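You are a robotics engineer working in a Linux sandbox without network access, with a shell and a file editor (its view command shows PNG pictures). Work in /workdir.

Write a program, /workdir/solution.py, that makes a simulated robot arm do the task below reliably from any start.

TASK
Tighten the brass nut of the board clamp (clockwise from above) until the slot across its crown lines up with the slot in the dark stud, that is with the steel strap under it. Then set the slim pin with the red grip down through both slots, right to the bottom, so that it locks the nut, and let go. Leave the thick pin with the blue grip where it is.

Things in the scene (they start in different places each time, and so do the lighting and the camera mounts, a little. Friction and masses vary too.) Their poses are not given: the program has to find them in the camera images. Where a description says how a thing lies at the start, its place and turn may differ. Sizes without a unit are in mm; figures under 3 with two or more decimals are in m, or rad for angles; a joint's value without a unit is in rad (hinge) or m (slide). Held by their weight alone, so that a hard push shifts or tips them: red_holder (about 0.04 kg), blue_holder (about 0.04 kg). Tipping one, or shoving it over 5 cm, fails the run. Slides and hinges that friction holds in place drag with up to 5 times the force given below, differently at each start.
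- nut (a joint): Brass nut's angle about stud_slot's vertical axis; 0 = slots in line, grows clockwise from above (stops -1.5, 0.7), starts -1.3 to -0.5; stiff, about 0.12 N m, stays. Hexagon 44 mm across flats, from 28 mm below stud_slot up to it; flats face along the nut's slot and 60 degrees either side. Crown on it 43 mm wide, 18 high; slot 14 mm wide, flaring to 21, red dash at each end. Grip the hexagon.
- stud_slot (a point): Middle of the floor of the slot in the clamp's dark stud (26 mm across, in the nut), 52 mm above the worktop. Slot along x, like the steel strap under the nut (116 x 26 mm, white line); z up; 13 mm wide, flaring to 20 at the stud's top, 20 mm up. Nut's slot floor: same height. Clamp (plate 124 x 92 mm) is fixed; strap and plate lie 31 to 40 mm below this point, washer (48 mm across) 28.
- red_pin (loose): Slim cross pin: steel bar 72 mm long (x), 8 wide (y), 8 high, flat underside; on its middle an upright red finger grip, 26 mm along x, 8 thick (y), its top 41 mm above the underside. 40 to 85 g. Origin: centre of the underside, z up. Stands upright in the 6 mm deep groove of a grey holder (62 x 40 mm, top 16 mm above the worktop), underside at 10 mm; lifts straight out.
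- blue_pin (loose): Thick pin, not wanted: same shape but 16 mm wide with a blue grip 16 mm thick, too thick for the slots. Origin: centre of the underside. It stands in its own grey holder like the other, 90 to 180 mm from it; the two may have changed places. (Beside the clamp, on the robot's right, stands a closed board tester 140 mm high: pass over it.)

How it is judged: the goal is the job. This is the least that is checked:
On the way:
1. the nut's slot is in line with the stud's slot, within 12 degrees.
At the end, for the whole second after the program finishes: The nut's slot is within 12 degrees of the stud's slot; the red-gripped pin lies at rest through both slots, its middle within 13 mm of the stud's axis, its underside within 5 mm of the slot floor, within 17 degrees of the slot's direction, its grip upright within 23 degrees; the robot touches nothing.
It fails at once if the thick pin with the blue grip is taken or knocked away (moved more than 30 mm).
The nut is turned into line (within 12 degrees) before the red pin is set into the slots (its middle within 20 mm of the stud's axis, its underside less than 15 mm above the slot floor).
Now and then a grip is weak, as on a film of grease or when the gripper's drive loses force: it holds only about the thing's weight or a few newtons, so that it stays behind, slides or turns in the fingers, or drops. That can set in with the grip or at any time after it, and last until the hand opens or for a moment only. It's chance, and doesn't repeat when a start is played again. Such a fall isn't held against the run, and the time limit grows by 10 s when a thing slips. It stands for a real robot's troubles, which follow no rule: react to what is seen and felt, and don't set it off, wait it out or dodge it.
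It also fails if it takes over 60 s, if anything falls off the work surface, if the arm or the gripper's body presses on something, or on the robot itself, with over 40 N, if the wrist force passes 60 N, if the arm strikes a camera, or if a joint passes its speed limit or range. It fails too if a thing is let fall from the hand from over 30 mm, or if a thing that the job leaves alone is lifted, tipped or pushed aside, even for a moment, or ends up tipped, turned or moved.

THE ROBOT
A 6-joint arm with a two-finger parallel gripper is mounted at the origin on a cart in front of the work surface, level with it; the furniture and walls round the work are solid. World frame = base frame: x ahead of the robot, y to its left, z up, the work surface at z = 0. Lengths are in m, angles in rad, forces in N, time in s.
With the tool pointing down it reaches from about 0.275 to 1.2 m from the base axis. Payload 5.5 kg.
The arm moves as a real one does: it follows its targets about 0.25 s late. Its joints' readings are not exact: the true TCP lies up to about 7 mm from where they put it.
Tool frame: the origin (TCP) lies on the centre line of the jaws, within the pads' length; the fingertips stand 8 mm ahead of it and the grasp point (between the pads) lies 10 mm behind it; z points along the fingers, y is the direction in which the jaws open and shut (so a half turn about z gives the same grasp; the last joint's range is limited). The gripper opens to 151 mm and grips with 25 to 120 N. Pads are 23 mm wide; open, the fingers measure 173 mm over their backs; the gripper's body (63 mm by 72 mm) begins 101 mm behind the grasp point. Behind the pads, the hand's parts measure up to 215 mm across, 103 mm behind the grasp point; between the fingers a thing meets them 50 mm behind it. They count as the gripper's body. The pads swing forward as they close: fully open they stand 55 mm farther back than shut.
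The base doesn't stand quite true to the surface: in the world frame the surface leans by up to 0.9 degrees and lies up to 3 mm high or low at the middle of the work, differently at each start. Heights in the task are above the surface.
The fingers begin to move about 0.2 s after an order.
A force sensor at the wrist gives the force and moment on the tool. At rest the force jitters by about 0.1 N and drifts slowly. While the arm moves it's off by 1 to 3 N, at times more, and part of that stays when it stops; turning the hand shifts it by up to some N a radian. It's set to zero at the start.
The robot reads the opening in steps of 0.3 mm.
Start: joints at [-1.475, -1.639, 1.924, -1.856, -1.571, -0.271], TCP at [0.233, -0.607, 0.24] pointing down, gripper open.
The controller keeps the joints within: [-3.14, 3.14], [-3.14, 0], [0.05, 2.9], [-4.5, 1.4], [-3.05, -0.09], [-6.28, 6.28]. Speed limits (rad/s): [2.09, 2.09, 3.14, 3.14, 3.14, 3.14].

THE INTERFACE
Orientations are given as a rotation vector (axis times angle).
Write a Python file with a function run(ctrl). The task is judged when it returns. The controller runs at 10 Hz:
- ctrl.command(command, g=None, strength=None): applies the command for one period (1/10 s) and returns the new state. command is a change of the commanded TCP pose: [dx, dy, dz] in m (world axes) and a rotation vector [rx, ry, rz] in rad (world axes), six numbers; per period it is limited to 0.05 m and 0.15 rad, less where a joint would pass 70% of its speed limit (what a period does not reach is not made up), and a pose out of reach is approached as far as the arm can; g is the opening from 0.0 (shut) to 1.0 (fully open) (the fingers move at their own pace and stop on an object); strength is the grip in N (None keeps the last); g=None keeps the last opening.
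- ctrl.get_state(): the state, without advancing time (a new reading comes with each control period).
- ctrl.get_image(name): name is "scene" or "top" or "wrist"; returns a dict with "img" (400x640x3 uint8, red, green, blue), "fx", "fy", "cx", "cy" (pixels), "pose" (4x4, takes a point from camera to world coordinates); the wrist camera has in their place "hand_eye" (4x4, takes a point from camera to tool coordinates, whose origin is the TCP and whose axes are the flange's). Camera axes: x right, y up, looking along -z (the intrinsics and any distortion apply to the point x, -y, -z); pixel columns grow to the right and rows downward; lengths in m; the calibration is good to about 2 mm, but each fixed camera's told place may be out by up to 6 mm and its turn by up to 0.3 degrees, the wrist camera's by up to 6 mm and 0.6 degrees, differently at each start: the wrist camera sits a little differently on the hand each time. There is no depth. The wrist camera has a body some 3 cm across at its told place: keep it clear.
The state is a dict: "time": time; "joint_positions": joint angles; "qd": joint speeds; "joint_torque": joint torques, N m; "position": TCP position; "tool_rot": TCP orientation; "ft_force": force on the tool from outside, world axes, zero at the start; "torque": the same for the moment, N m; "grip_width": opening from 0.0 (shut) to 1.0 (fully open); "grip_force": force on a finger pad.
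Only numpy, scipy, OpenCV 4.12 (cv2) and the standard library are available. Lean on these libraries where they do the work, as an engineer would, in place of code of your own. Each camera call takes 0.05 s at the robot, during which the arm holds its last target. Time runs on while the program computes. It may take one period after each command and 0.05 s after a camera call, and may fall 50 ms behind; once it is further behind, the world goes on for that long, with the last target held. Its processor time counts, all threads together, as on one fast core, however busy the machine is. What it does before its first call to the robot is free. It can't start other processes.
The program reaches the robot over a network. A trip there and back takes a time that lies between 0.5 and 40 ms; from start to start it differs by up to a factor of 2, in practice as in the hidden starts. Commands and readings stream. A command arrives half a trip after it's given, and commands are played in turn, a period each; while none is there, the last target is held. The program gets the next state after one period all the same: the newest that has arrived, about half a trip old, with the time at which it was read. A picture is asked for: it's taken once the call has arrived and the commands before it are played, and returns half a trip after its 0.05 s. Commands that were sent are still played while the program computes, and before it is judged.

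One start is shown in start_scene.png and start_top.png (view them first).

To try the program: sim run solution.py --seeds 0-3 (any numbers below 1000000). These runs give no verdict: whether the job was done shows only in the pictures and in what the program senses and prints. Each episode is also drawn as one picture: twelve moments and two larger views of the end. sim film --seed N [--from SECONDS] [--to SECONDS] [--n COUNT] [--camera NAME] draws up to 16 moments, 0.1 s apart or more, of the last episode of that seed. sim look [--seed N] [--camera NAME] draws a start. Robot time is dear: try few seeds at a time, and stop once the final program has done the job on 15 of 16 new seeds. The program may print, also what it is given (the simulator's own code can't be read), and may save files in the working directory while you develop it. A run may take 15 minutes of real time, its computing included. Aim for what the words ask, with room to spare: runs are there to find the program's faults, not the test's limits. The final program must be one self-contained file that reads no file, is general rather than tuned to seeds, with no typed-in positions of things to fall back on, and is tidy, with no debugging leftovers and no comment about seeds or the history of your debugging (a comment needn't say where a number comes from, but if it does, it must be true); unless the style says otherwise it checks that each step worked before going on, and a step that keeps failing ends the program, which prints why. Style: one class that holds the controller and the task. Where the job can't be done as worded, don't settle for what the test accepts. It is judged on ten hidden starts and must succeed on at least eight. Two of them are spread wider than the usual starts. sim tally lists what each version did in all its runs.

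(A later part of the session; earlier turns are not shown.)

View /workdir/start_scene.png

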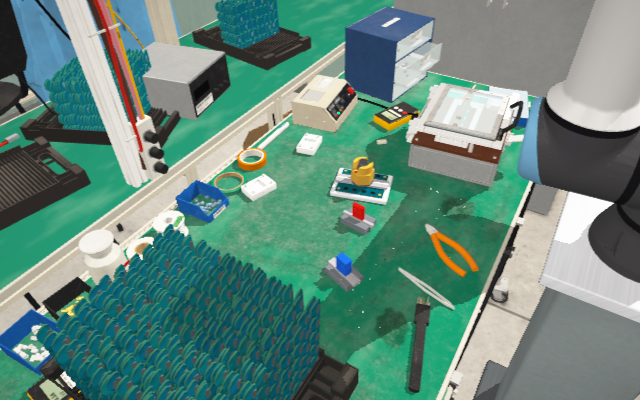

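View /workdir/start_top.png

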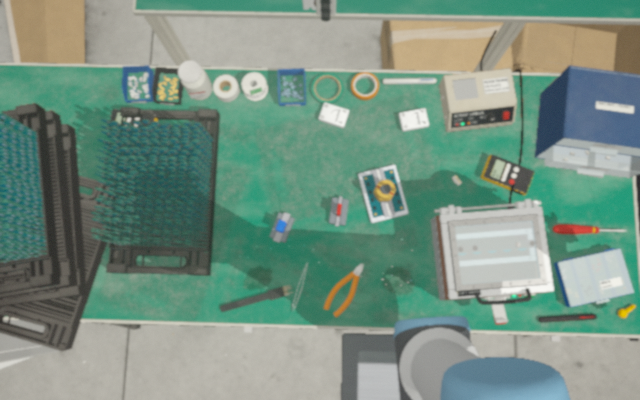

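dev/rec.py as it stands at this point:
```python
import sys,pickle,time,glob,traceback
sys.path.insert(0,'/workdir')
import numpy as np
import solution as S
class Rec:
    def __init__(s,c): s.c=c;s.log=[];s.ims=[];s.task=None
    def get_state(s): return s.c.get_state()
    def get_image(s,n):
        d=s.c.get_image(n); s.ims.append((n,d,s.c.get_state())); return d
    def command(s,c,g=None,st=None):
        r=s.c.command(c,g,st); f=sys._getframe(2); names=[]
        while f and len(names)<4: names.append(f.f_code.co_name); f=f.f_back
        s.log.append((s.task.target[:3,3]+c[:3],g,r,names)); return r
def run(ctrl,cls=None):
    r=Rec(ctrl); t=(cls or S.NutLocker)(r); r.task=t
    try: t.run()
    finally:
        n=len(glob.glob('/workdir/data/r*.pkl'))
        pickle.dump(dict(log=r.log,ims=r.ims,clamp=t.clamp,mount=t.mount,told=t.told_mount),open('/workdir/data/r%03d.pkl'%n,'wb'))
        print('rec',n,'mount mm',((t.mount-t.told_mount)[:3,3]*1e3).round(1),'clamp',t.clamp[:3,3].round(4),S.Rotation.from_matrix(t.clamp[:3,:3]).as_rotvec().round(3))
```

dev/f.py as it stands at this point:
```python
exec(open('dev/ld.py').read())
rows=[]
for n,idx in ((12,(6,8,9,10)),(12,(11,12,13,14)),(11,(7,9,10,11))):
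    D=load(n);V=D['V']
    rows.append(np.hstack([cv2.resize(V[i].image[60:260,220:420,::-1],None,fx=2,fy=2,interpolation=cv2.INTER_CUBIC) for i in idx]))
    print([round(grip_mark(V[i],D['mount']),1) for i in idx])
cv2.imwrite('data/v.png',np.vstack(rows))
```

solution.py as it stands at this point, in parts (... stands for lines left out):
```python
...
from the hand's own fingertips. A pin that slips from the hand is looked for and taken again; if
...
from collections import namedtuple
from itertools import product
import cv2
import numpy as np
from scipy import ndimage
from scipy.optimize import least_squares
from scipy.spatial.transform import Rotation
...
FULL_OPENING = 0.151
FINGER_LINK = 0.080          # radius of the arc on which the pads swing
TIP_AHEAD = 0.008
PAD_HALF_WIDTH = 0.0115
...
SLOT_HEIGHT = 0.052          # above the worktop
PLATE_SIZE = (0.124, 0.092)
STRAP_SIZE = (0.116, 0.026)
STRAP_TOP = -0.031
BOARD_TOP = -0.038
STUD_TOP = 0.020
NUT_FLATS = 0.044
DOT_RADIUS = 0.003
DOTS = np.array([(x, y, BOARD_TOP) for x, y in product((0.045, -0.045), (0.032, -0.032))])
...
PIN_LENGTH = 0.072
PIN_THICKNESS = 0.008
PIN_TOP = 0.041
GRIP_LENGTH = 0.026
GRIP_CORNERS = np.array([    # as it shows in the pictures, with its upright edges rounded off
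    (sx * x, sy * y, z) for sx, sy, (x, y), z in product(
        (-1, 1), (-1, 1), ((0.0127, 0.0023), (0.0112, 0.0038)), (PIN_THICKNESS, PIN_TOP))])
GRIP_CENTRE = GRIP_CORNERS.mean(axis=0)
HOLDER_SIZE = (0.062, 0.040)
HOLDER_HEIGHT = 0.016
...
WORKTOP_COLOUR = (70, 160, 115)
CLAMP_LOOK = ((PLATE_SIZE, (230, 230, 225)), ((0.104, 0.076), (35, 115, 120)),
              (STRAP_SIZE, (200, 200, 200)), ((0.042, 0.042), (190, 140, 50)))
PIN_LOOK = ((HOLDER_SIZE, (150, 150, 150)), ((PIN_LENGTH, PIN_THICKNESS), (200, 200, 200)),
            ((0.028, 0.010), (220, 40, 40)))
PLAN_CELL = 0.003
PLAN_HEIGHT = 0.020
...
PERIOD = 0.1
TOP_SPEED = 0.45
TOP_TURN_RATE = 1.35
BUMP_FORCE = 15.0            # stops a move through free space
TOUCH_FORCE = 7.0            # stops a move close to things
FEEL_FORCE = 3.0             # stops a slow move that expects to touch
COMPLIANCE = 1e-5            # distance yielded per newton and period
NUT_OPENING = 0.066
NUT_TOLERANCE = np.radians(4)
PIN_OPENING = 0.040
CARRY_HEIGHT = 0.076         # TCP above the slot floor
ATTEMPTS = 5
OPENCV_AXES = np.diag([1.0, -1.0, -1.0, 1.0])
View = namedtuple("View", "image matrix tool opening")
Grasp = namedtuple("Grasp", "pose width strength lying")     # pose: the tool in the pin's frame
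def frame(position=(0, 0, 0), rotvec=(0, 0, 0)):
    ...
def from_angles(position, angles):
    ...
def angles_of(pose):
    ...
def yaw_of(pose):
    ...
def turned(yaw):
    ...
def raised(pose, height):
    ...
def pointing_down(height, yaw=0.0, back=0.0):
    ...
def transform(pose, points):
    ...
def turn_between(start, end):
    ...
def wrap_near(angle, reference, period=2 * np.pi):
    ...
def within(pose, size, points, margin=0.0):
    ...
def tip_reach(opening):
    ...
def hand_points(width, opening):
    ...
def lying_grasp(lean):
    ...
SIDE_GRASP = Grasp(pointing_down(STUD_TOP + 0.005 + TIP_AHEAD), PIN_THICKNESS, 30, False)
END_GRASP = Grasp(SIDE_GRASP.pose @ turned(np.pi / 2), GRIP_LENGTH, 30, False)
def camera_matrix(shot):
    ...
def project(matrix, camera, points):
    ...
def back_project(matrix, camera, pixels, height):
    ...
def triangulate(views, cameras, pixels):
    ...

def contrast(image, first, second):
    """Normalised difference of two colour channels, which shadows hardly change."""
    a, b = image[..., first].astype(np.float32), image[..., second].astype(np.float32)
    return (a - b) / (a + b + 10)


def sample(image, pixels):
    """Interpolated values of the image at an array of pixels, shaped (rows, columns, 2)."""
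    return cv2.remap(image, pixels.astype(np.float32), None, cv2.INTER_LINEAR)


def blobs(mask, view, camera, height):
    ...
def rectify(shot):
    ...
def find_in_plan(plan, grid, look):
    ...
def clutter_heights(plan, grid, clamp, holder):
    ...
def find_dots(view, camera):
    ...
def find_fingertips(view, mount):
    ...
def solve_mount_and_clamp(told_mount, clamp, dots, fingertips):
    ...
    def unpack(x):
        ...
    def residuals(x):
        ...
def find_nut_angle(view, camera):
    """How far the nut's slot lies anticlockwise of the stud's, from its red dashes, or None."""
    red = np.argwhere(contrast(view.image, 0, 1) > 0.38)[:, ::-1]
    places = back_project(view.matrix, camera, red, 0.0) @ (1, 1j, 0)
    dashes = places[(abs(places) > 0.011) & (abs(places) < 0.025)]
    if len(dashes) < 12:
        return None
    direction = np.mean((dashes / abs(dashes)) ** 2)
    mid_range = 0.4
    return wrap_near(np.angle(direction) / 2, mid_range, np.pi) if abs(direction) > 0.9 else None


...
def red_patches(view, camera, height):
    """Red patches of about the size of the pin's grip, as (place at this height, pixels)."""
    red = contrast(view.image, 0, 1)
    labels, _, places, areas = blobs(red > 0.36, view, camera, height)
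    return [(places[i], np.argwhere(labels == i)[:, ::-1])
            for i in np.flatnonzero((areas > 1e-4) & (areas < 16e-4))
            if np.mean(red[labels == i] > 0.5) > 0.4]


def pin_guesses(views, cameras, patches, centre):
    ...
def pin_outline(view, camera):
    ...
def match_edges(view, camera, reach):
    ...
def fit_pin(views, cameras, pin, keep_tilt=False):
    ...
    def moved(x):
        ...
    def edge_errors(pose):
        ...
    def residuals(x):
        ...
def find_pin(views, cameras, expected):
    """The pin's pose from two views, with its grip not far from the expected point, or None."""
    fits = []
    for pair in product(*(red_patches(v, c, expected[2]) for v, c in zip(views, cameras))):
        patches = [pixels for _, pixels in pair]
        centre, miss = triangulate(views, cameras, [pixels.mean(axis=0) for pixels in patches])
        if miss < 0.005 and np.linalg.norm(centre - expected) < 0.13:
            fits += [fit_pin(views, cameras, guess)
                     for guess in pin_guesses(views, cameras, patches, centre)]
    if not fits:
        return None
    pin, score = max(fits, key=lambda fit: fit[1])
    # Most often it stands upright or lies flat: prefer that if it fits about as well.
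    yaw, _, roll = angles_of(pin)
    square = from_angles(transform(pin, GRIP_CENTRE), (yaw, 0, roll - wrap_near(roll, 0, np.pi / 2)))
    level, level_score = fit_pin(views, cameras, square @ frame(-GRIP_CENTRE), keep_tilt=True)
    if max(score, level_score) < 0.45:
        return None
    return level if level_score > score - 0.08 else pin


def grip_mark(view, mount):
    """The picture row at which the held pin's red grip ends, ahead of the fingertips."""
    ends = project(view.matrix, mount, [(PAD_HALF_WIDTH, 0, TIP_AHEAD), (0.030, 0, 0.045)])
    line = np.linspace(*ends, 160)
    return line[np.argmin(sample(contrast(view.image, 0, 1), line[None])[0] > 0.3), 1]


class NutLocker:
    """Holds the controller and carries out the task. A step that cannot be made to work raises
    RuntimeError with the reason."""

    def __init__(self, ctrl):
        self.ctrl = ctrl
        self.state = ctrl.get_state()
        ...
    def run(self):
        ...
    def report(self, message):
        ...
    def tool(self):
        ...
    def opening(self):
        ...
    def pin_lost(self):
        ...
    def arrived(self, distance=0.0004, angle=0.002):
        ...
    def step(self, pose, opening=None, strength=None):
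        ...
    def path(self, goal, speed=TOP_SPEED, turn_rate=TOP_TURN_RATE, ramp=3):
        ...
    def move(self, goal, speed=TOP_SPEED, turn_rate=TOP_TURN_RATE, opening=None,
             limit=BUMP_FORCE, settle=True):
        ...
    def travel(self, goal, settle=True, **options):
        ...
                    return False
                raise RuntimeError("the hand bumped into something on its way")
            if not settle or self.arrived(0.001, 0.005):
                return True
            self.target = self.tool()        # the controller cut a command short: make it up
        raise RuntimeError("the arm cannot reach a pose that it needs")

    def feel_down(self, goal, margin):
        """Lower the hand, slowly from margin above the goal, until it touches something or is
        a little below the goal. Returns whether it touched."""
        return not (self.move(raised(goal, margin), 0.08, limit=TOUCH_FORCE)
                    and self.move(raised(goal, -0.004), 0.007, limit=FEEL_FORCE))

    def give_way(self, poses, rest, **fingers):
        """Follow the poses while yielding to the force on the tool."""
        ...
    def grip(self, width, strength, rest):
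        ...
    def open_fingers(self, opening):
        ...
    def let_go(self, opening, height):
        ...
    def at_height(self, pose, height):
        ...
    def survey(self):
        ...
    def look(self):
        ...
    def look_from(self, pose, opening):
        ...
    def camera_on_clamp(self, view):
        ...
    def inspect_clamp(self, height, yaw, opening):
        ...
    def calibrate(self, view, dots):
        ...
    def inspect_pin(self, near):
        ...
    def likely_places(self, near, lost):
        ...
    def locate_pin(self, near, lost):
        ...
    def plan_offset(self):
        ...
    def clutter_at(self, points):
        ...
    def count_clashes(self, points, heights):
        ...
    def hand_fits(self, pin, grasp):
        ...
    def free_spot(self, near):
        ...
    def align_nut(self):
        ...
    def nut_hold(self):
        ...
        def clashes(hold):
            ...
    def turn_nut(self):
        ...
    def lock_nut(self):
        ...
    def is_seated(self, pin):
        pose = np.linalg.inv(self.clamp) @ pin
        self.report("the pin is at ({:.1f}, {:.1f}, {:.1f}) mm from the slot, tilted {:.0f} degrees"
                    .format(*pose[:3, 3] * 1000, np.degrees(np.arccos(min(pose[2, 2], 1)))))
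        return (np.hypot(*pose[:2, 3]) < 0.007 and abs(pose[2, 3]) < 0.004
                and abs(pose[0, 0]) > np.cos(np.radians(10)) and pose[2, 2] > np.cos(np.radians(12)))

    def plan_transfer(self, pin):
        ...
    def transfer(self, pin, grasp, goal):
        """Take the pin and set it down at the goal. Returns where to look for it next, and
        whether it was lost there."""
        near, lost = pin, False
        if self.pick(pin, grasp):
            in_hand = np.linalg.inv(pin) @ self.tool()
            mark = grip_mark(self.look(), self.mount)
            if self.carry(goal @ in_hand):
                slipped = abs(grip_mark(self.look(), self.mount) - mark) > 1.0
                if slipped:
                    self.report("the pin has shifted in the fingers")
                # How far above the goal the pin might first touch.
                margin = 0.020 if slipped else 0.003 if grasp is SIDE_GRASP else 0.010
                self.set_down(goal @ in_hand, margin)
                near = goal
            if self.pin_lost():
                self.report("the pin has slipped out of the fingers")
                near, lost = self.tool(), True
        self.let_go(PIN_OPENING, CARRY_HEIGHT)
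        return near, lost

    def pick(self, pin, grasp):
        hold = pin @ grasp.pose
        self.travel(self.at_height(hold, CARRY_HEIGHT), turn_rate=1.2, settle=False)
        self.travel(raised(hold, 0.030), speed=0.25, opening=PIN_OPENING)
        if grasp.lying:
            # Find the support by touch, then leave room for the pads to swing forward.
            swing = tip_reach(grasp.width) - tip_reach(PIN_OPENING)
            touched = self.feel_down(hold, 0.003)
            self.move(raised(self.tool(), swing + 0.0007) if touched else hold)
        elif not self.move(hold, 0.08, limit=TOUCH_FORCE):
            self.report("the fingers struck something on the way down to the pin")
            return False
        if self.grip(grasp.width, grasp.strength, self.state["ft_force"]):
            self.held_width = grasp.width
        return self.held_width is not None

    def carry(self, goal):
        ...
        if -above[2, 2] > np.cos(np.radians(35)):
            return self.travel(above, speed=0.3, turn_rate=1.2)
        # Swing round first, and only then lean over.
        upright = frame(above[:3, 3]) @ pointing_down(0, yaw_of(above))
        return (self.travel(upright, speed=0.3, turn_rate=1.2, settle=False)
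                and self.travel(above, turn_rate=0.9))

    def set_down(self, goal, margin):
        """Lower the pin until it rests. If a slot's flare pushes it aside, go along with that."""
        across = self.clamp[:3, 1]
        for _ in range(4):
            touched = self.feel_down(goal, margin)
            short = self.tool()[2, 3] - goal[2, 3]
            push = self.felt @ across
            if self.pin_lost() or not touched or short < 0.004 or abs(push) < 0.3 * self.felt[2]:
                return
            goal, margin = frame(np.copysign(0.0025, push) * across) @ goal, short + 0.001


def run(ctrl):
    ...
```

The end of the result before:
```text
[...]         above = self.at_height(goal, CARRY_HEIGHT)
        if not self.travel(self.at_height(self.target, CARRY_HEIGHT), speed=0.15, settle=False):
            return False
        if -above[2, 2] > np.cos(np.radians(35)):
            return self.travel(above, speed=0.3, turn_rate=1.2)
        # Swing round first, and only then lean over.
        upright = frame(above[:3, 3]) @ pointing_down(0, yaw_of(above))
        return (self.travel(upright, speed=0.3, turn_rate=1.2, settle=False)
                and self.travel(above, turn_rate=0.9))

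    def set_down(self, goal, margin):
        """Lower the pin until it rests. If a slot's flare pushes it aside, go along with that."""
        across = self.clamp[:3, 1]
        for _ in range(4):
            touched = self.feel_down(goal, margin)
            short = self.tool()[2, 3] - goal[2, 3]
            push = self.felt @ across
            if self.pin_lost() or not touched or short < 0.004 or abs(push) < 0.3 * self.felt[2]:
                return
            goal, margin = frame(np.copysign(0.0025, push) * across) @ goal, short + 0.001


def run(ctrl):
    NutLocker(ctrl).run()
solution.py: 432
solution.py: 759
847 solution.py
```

```bash
cd /workdir; python3 - <<'E'
s=open('solution.py').read()
def rep(a,b):
    global s
    assert s.count(a)==1,a
    s=s.replace(a,b)
a=s.index('def grip_mark'); b=s.index('class NutLocker')
s=s[:a]+s[b:]
a=s.index('            in_hand = np.linalg.inv(pin)'); b=s.index('                near = goal\n')
s=s[:a]+'''            tool_goal = goal @ np.linalg.inv(pin) @ self.tool()
            if self.carry(tool_goal):
                self.set_down(tool_goal)
'''+s[b:]
rep('''    def set_down(self, goal, margin):
''','''    def set_down(self, goal):
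''')
rep('''        across = self.clamp[:3, 1]
''','''        across = self.clamp[:3, 1]
        margin = 0.017                       # as far as it can have slid down and still be held
''')
rep("touched = self.feel_down(goal, margin)","touched = self.feel_down(goal, margin, 0.009)")
rep("self.feel_down(hold, 0.003)","self.feel_down(hold, 0.003, 0.006)")
rep('''    def feel_down(self, goal, margin):
        """Lower the hand, slowly from margin above the goal, until it touches something or is
        a little below the goal. Returns whether it touched."""''','''    def feel_down(self, goal, margin, speed):
        """Lower the hand, at this speed from margin above the goal, until it touches something
        or is a little below the goal. Returns whether it touched."""''')
rep("-0.004), 0.007, limit","-0.004), speed, limit")
rep('''    square = from_angles(transform(pin, GRIP_CENTRE), (yaw, 0, roll - wrap_near(roll, 0, np.pi / 2)))
    level, level_score = fit_pin(views, cameras, square @ frame(-GRIP_CENTRE), keep_tilt=True)
''','''    roll -= wrap_near(roll, 0, np.pi / 2)
    square = from_angles(transform(pin, GRIP_CENTRE), (yaw, 0, roll)) @ frame(-GRIP_CENTRE)
    level, level_score = fit_pin(views, cameras, square, keep_tilt=True)
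''')
rep('''        return (np.hypot(*pose[:2, 3]) < 0.007 and abs(pose[2, 3]) < 0.004
                and abs(pose[0, 0]) > np.cos(np.radians(10)) and pose[2, 2] > np.cos(np.radians(12)))
''','''        return (np.hypot(*pose[:2, 3]) < 0.007 and abs(pose[2, 3]) < 0.004
                and min(abs(pose[0, 0]), pose[2, 2]) > np.cos(np.radians(11)))
''')
open('solution.py','w').write(s)
E
awk 'length>100{print FILENAME": "FNR}' solution.py; sim run solution.py --seeds 100-103
```

```text
seed 100: ran (31.95 s, 1.34 s of it while the program computed)
  peaks (forces smoothed over 0.04 s; joint_speed as a share of its limit): {'wrist_N': 19.6, 'joint_speed': 0.43}
  printed:
      5.5 s  the nut is 29.6 degrees out of line
     12.4 s  the nut is 0.0 degrees out of line
     16.0 s  the pin is at (-239.3, 194.3, -41.5) mm from the slot, tilted 0 degrees
     30.5 s  the pin is at (1.4, 0.4, -1.0) mm from the slot, tilted 0 degrees
     30.5 s  done: the pin lies at the bottom of both slots
seed 101: ran (34.25 s, 1.45 s of it while the program computed)
  peaks (forces smoothed over 0.04 s; joint_speed as a share of its limit): {'wrist_N': 22.92, 'joint_speed': 0.43}
  printed:
      6.2 s  the nut is 58.2 degrees out of line
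     13.7 s  the nut is 0.0 degrees out of line
     17.2 s  the pin is at (-96.5, 248.0, -43.6) mm from the slot, tilted 1 degrees
     21.1 s  the grip feels weak
     32.8 s  the pin is at (0.7, -0.1, -0.0) mm from the slot, tilted 1 degrees
     32.8 s  done: the pin lies at the bottom of both slots
seed 102: ran (32.99 s, 1.29 s of it while the program computed)
  peaks (forces smoothed over 0.04 s; joint_speed as a share of its limit): {'wrist_N': 20.93, 'joint_speed': 0.48}
  printed:
      6.0 s  the nut is 67.7 degrees out of line
     13.6 s  the nut is 0.4 degrees out of line
     17.1 s  the pin is at (-94.7, 223.5, -42.4) mm from the slot, tilted 0 degrees
     31.6 s  the pin is at (0.9, -0.1, -1.4) mm from the slot, tilted 0 degrees
     31.6 s  done: the pin lies at the bottom of both slots
seed 103: ran (28.49 s, 1.13 s of it while the program computed)
  peaks (forces smoothed over 0.04 s; joint_speed as a share of its limit): {'wrist_N': 25.04, 'joint_speed': 0.56}
  printed:
      6.1 s  the nut is 73.0 degrees out of line
     13.9 s  the nut is 0.2 degrees out of line
     27.2 s  stopped: cannot find the red pin
seed 100 drawn, picture: /workdir/pics/film_21_100.png
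seed 101 drawn, picture: /workdir/pics/film_21_101.png
seed 102 drawn, picture: /workdir/pics/film_21_102.png
seed 103 drawn, picture: /workdir/pics/film_21_103.png
4 run
```

View /workdir/pics/film_21_103.png

```bash
cd /workdir; sim run dev/rec.py --seeds 103
```

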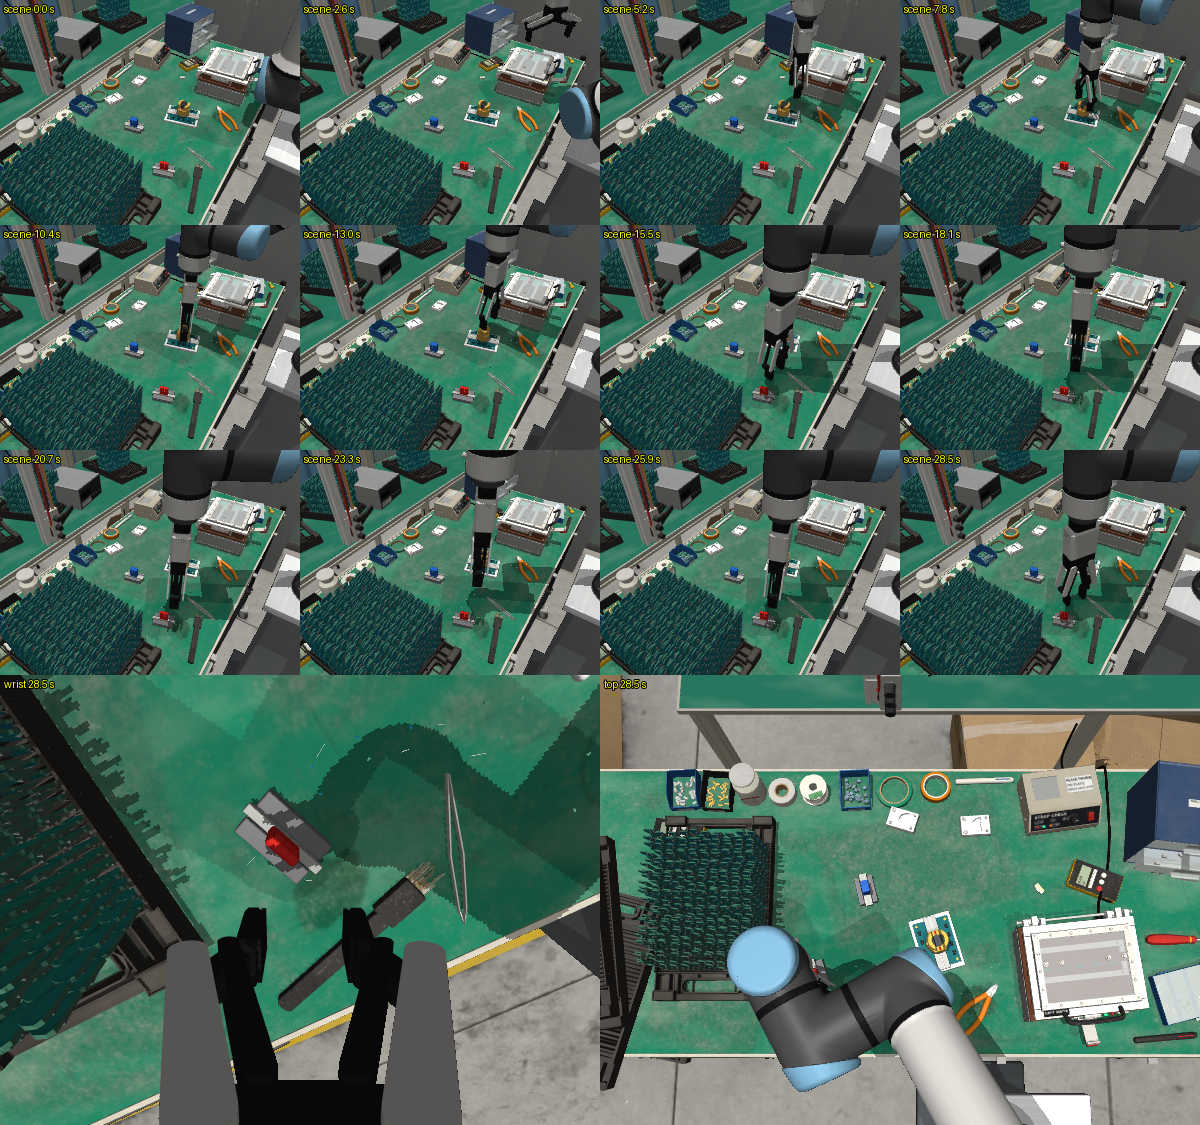

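```text
seed 103: ran (28.54 s, 1.18 s of it while the program computed)
  peaks (forces smoothed over 0.04 s; joint_speed as a share of its limit): {'wrist_N': 25.76, 'joint_speed': 0.56}
  printed:
      6.1 s  the nut is 72.8 degrees out of line
     14.0 s  the nut is 0.1 degrees out of line
     27.2 s  stopped: cannot find the red pin
    rec 15 mount mm [ 0.1 -3.   1.3] clamp [0.467  0.1555 0.0531] [ 0.002 -0.013  0.285]
seed 103 drawn, picture: /workdir/pics/film_22_103.png
1 run
```

```bash
cd /workdir; cat > dev/f.py <<'E'
exec(open('dev/ld.py').read())
D=load(15);V=D['V'];c=D['clamp'];m=D['mount'];T=[]
for i in (3,6,9):
    vs=V[i:i+2];cs=[v.tool@m for v in vs]
    P=[red_patches(v,k,c[2,3]-.01) for v,k in zip(vs,cs)]; print([[ (p[0],len(p[1])) for p in q] for q in P])
    for pair in product(*P):
        pa=[p[1] for p in pair]
        ce,miss=triangulate(vs,cs,[p.mean(0) for p in pa]); print(ce,miss)
        for gs in pin_guesses(vs,cs,pa,ce):
            p,sc=fit_pin(vs,cs,gs);p=inv(c)@p; print('  ',eul(inv(c)@gs),p[:3,3]*1e3,eul(p).round(1),round(sc,2))
z=lambda im:cv2.resize(im[90:200,260:370],None,fx=6,fy=6,interpolation=cv2.INTER_CUBIC)
cv2.imwrite('data/v.png',np.vstack([np.hstack([z(v.image[:,:,::-1]) for v in V[3:5]]),np.hstack([z(cv2.applyColorMap(np.clip(contrast(v.image,0,1)*255,0,255).astype(np.uint8),cv2.COLORMAP_JET)) for v in V[3:5]])]))
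E
python3 dev/f.py
```

View /workdir/data/v.png

```text
[[], [(array([0.4 , 0.41, 0.04]), 489)]]
[[(array([0.4 , 0.41, 0.04]), 462)], []]
[[(array([0.4 , 0.41, 0.04]), 454)], []]
```

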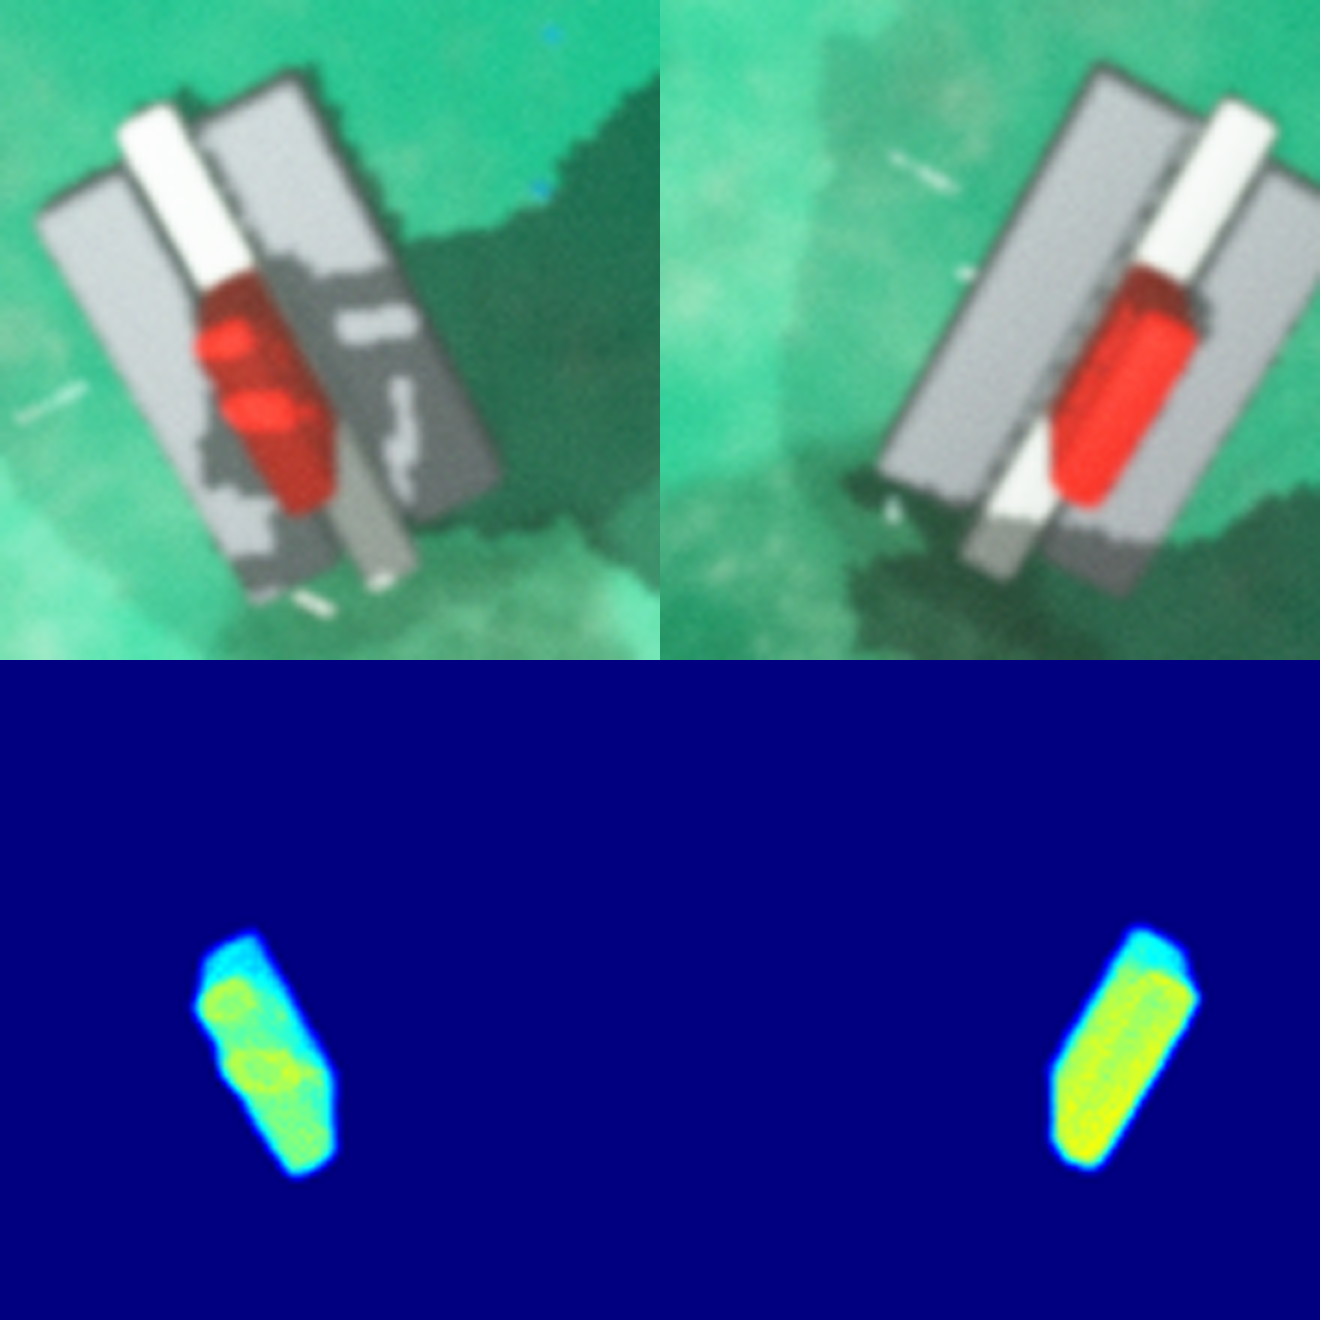

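```bash
cd /workdir; python3 - <<'E'
s=open('solution.py').read()
def rep(a,b):
    global s
    assert s.count(a)==1,a
    s=s.replace(a,b)
rep('''def sample(image, pixels):''','''def is_red(image):
    """Red pixels, told from brass and orange by their hue, which shadow and glare hardly change."""
    red, green, blue = np.moveaxis(image.astype(np.float32), 2, 0)
    return red - green > np.maximum(0.66 * (red - blue), 12 + 0.12 * (red + green))


def sample(image, pixels):''')
rep("np.argwhere(contrast(view.image, 0, 1) > 0.38)","np.argwhere(is_red(view.image))")
rep('''    red = contrast(view.image, 0, 1)
    labels, _, places, areas = blobs(red > 0.36, view, camera, height)
''','''    labels, _, places, areas = blobs(is_red(view.image), view, camera, height)
''')
rep('''(areas < 16e-4))
            if np.mean(red[labels == i] > 0.5) > 0.4]''','''(areas < 16e-4))]''')
open('solution.py','w').write(s)
E
cat > dev/j.py <<'E'
exec(open('dev/ld.py').read())
import solution as S
cv2.setNumThreads(1)
rng=np.random.default_rng(0)
def pert(im,k):
    f=im.astype(np.float32)
    if k=='haze': f=f*.85+35
    if k=='dark': f=f*.6+rng.normal(0,2,f.shape)
    if k=='bright': f=f*1.3
    if k=='warm': f=f*(1.1,1,.85)
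    if k=='cold': f=f*(.88,1,1.12)
    if k=='blur': f=cv2.GaussianBlur(f,(0,0),1.0)
    return np.clip(f,0,255).astype(np.uint8)
class C:
    def get_state(_): return dict(position=np.zeros(3),tool_rot=np.zeros(3))
for n in (11,9,8,4,6,7,15):
    D=load(n); print('rec',n)
    for k in ('none','haze','dark','bright','warm','cold','blur'):
        V=[v._replace(image=pert(v.image,k)) for v in D['V']]
        sh=dict(D['ims'][0][1]); sh['img']=pert(sh['img'],k); C.get_image=lambda _,n:sh
        t=NutLocker(C()); t.told_mount=t.mount=D['told']
        if k in('none','haze','bright','warm'): t.survey(); fit=t.hand_fits(raised(t.holder_in_plan,.01),SIDE_GRASP)
        else: t.clamp=frame((.008,-.008,0))@D['clamp']; fit=''
        out=[]
        for v in V[:3]:
            d=find_dots(v,t.camera_on_clamp(v))
            if len(d)>=3: t.calibrate(v,d)
            a=find_nut_angle(v,t.camera_on_clamp(v)); out.append('%d/%d/%s'%(len(d),len(find_fingertips(v,t.mount)),'None' if a is None else '%.1f'%np.degrees(a)))
        ps=[]
        for vs in (V[3:5],V[-2:]):
            cs=[v.tool@t.mount for v in vs]
            p=find_pin(vs,cs,transform(vs[0].tool,[0,0,.08]))
            ps.append(None if p is None else str(((inv(D['clamp'])@p)[:3,3]*1e3).round(1))+' y%.1f t%.0f s%.2f'%(np.degrees(wrap_near(yaw_of(inv(D['clamp'])@p),0,np.pi)),np.degrees(np.arccos(p[2,2])),fit_pin(vs,cs,p,True)[1]))
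        print('  %6s'%k,*out,((t.clamp-D['clamp'])[:3,3]*1e3).round(1),*ps,fit)
E
python3 dev/j.py
```

```text
rec 11
    none 4/1/61.6 4/4/61.5 4/4/0.6 [0. 0. 0.] [ 27.7 186.3 -44.1] y-45.0 t0 s1.00 [-0.7 -0.7 -1.7] y-2.0 t0 s0.89 True
    haze 4/1/61.6 4/4/61.3 4/4/0.6 [ 0. -0. -0.] [ 27.7 186.3 -44. ] y-45.3 t0 s0.99 [-0.7 -0.8 -1.5] y-2.3 t0 s0.88 True
    dark 4/1/61.6 4/4/61.4 4/4/0.5 [ 0.  -0.   0.1] [ 27.7 186.3 -43.8] y-45.2 t0 s0.96 [-0.7 -0.8 -1.1] y-2.2 t0 s0.84 
  bright 4/1/61.6 4/4/61.6 4/4/0.7 [ 0.  0. -0.] [ 27.7 186.4 -44.3] y-45.0 t0 s1.00 [-0.5 -0.7 -1.6] y-2.3 t0 s0.84 True
    warm 4/1/61.5 4/4/61.1 4/4/0.5 [-0.2  0.   0.2] [ 27.7 186.3 -43.7] y-45.0 t0 s1.00 [-0.7 -0.8 -1.6] y-1.9 t0 s0.88 True
    cold 4/1/61.8 4/4/61.2 4/4/0.6 [-0.1  0.   0.3] [ 27.7 186.3 -44.1] y-45.0 t0 s1.00 [-0.7 -0.7 -1.7] y-2.1 t0 s0.91 
    blur 4/1/61.7 4/4/61.5 4/4/0.6 [-0.1 -0.  -0.6] [ 27.7 186.3 -44.4] y-45.1 t0 s0.98 [-0.7 -0.8 -2. ] y-2.0 t0 s0.84 
rec 9
    none 4/2/50.9 4/4/50.8 4/4/0.7 [0. 0. 0.] [-41.1 182.6 -42.2] y-16.2 t0 s0.98 [ 0.8  1.9 -0.8] y1.3 t0 s0.85 True
    haze 4/2/50.9 4/4/50.7 4/4/0.6 [ 0.1  0.  -0. ] [-41.1 182.5 -42.3] y-16.2 t0 s0.98 [ 0.8  1.8 -0.8] y1.4 t0 s0.85 True
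    dark 4/2/50.7 4/4/50.6 4/4/0.7 [-0.1  0.   0.1] [-41.2 182.6 -42.1] y-16.2 t0 s0.94 [ 0.7  1.8 -0.7] y1.3 t0 s0.78 
  bright 4/2/51.3 4/4/50.8 4/4/1.1 [-0.  -0.  -0.1] [-41.  182.3 -41.5] y-16.1 t0 s0.83 [ 0.8  1.9 -0.1] y0.9 t0 s0.75 True
    warm 4/2/50.8 4/4/50.6 4/4/1.2 [-0.2 -0.   0.2] [-41.2 182.5 -42.1] y-16.2 t0 s0.96 [ 0.7  1.8 -0.6] y1.2 t0 s0.84 True
    cold 4/2/51.0 4/4/50.5 4/4/1.0 [0.1 0.  0. ] [-41.1 182.5 -42.2] y-16.2 t0 s0.98 [ 0.8  1.9 -0.7] y1.2 t0 s0.86 
    blur 4/2/50.9 4/4/50.5 4/4/1.0 [ 0.1  0.  -0.6] [-41.1 182.6 -43. ] y-16.4 t0 s0.98 [ 0.7  1.7 -1.5] y1.3 t0 s0.78 
rec 8
    none 4/4/29.8 4/4/29.8 4/4/0.5 [0. 0. 0.] [ 71.3 288.9 -43.1] y-35.8 t0 s0.92 [ 0.5  1.  -0.7] y1.1 t0 s0.71 True
    haze 4/4/29.8 4/4/29.5 4/4/0.5 [ 0.1  0.  -0.3] [ 71.4 288.9 -43.1] y-35.8 t0 s0.87 [ 0.5  1.1 -0.7] y1.0 t0 s0.69 True
    dark 4/4/29.9 4/2/29.7 4/3/0.4 [ 0.1 -0.  -0.1] [ 71.3 288.8 -42.8] y-36.0 t0 s0.79 [ 0.5  1.  -0.7] y1.0 t0 s0.65 
  bright 4/4/29.8 4/4/29.8 4/4/0.5 [ 0.  0. -0.] [ 71.3 289.  -43.4] y-35.8 t0 s0.97 [ 0.5  1.  -1. ] y1.0 t0 s0.73 True
    warm 4/4/30.0 4/4/29.8 4/4/0.6 [ 0.4  0.  -0.6] [ 71.4 288.9 -43.2] y-36.0 t0 s0.92 [ 0.5  1.  -0.8] y0.9 t0 s0.71 True
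    cold 4/4/29.8 4/4/29.6 4/4/0.2 [ 0.1 -0.  -0.3] [ 71.4 289.  -43.1] y-35.9 t0 s0.92 [ 0.5  1.1 -0.8] y0.9 t0 s0.71 
    blur 4/4/29.9 4/4/29.7 4/4/0.6 [ 0.2  0.1 -0.5] [ 71.4 289.  -43.4] y-35.8 t0 s0.87 [ 0.5  1.1 -1.1] y1.2 t0 s0.69 
rec 4
    none 4/4/31.2 4/4/31.0 4/4/0.3 [-0.  0.  0.] [-135.8  240.   -42.4] y14.3 t0 s0.92 [ 0.7  0.1 -0.6] y0.3 t0 s0.70 True
    haze 4/4/31.2 4/4/30.9 4/4/0.3 [ 0.1 -0.1  0.3] [-135.7  240.1  -42.5] y14.4 t0 s0.91 [ 0.8  0.1 -0.5] y0.6 t0 s0.67 True
    dark 4/4/31.2 4/4/31.0 4/4/0.3 [0.  0.  0.2] [-135.8  240.1  -42.3] y14.2 t0 s0.88 [ 0.9  0.1 -0.4] y0.5 t0 s0.55 
  bright 4/4/31.3 4/4/31.0 4/4/0.1 [ 0.  0. -0.] [-135.6  240.1  -42.2] y14.4 t0 s0.98 [ 0.8  0.1 -0.9] y0.7 t0 s0.73 True
    warm 4/4/31.2 4/4/31.0 4/4/0.3 [ 0.1 -0.1  0. ] [-135.7  240.1  -42.2] y14.4 t0 s0.92 [ 0.8  0.1 -0.4] y0.4 t0 s0.67 True
    cold 4/4/31.1 4/4/30.8 4/4/0.2 [ 0.1 -0.1  0.1] [-135.7  240.1  -42.6] y14.3 t0 s0.96 [ 0.7  0.2 -1. ] y0.5 t0 s0.73 
    blur 4/4/31.2 4/4/31.0 4/4/0.3 [-0.  -0.1 -0.2] [-135.8  240.   -42.9] y14.2 t0 s0.89 [ 0.8  0.  -0.4] y0.5 t0 s0.63 
rec 6
    none 4/4/62.1 4/4/61.8 4/4/0.3 [0. 0. 0.] [-245.3  233.1  -40.3] y17.8 t0 s0.96 [0.2 0.3 0.5] y-0.5 t2 s0.77 True
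    haze 4/4/62.2 4/4/61.7 4/4/0.3 [ 0.  0. -0.] [-245.3  233.1  -40.3] y17.7 t0 s0.95 [0.2 0.2 0.6] y-0.5 t2 s0.75 True
    dark 4/4/62.2 4/4/61.6 4/4/0.3 [0.  0.1 0.2] [-245.3  233.1  -40.3] y17.8 t0 s0.89 [0.2 0.3 0.6] y-0.4 t2 s0.66 
  bright 4/4/62.3 4/4/61.7 3/4/0.7 [ 0.  -0.  -0.2] [-245.2  233.2  -40.3] y17.8 t0 s0.88 [ 0.8 -0.   0.2] y0.4 t0 s0.63 True
    warm 4/4/62.2 4/4/61.6 4/4/0.2 [0.  0.1 0.2] [-245.3  233.2  -40.1] y17.8 t0 s0.91 [0.2 0.4 0.7] y-0.6 t2 s0.69 True
    cold 4/4/62.3 4/4/61.6 3/4/0.4 [ 0.1  0.  -0.2] [-245.3  233.1  -40.3] y17.7 t0 s0.95 [ 0.7 -0.  -0.2] y-0.2 t0 s0.68 
    blur 4/4/62.1 4/4/61.8 4/4/0.7 [ 0.   0.  -0.7] [-245.4  233.   -41.1] y17.8 t0 s0.96 [ 0.6 -0.   0.6] y0.1 t0 s0.63 
rec 7
    none 4/3/69.0 4/4/68.8 4/4/0.7 [0. 0. 0.] [-173.1  270.1  -41.3] y-5.8 t0 s0.88 [0.9 0.  0.2] y0.3 t0 s0.75 True
    haze 4/3/69.0 4/4/68.6 4/4/0.6 [-0.1 -0.   0.1] [-173.1  270.2  -41.1] y-5.8 t0 s0.88 [1.  0.1 0.5] y0.3 t0 s0.75 True
    dark 4/4/69.1 4/4/68.9 4/4/0.6 [-0.1  0.   0.3] [-173.1  270.1  -40.9] y-5.8 t0 s0.92 [1.  0.  0.8] y0.3 t0 s0.72 
  bright 4/3/69.1 4/4/69.1 4/4/-0.1 [ 0. -0. -0.] [-173.1  270.1  -40.5] y-5.8 t0 s0.91 [0.9 0.1 0.7] y0.5 t0 s0.77 True
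    warm 4/3/69.1 4/4/68.8 4/4/0.5 [-0.   0.   0.2] [-173.1  270.2  -40.7] y-5.9 t0 s0.88 [0.9 0.1 0.5] y0.2 t0 s0.69 True
    cold 4/3/69.2 4/4/68.8 4/4/-0.2 [0.  0.1 0.1] [-173.2  270.2  -40.9] y-5.9 t0 s0.92 [1.  0.1 0.3] y0.2 t0 s0.77 
    blur 4/3/69.1 4/4/68.8 4/4/0.0 [-0.1  0.   0. ] [-173.2  270.2  -41.3] y-5.8 t0 s0.90 [1.  0.1 0.1] y0.4 t0 s0.71 
rec 15
    none 4/2/72.7 4/4/73.0 4/4/0.1 [0. 0. 0.] [  5.  265.  -44.2] y3.1 t0 s0.89 [  4.7 264.8 -44.3] y3.3 t0 s0.98 True
    haze 4/2/72.6 4/4/73.0 4/4/0.2 [ 0.1  0.1 -0.5] [  5.  265.  -44.8] y3.2 t0 s0.90 [  4.7 264.9 -44.9] y3.4 t0 s0.97 True
    dark 4/2/72.7 4/2/73.0 4/2/-0.0 [ 0.1  0.3 -0.6] [  5.  265.1 -44.9] y3.2 t0 s0.84 [  4.8 264.9 -45.1] y3.4 t0 s0.93 
  bright 4/2/72.8 4/4/72.8 4/4/0.2 [-0.1 -0.1 -0.1] [  5.2 265.  -43.7] y3.1 t0 s0.91 [  4.7 264.8 -43.5] y3.1 t0 s0.94 True
    warm 4/2/72.6 4/4/73.2 4/4/0.1 [0.1 0.1 0. ] [  5.1 265.  -44.1] y3.1 t0 s0.91 [  4.8 264.8 -44.2] y3.2 t0 s0.98 True
    cold 4/2/72.7 4/4/73.1 4/4/0.3 [ 0.2  0.  -0.1] [  5.1 265.  -44.4] y3.0 t0 s0.91 [  4.8 264.8 -44.4] y3.2 t0 s0.98 
    blur 4/2/72.9 4/4/73.0 4/4/0.2 [ 0.  -0.1 -0.3] [  5.  264.9 -44.4] y2.9 t0 s0.89 [  4.7 264.8 -44.6] y3.1 t0 s0.94
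```

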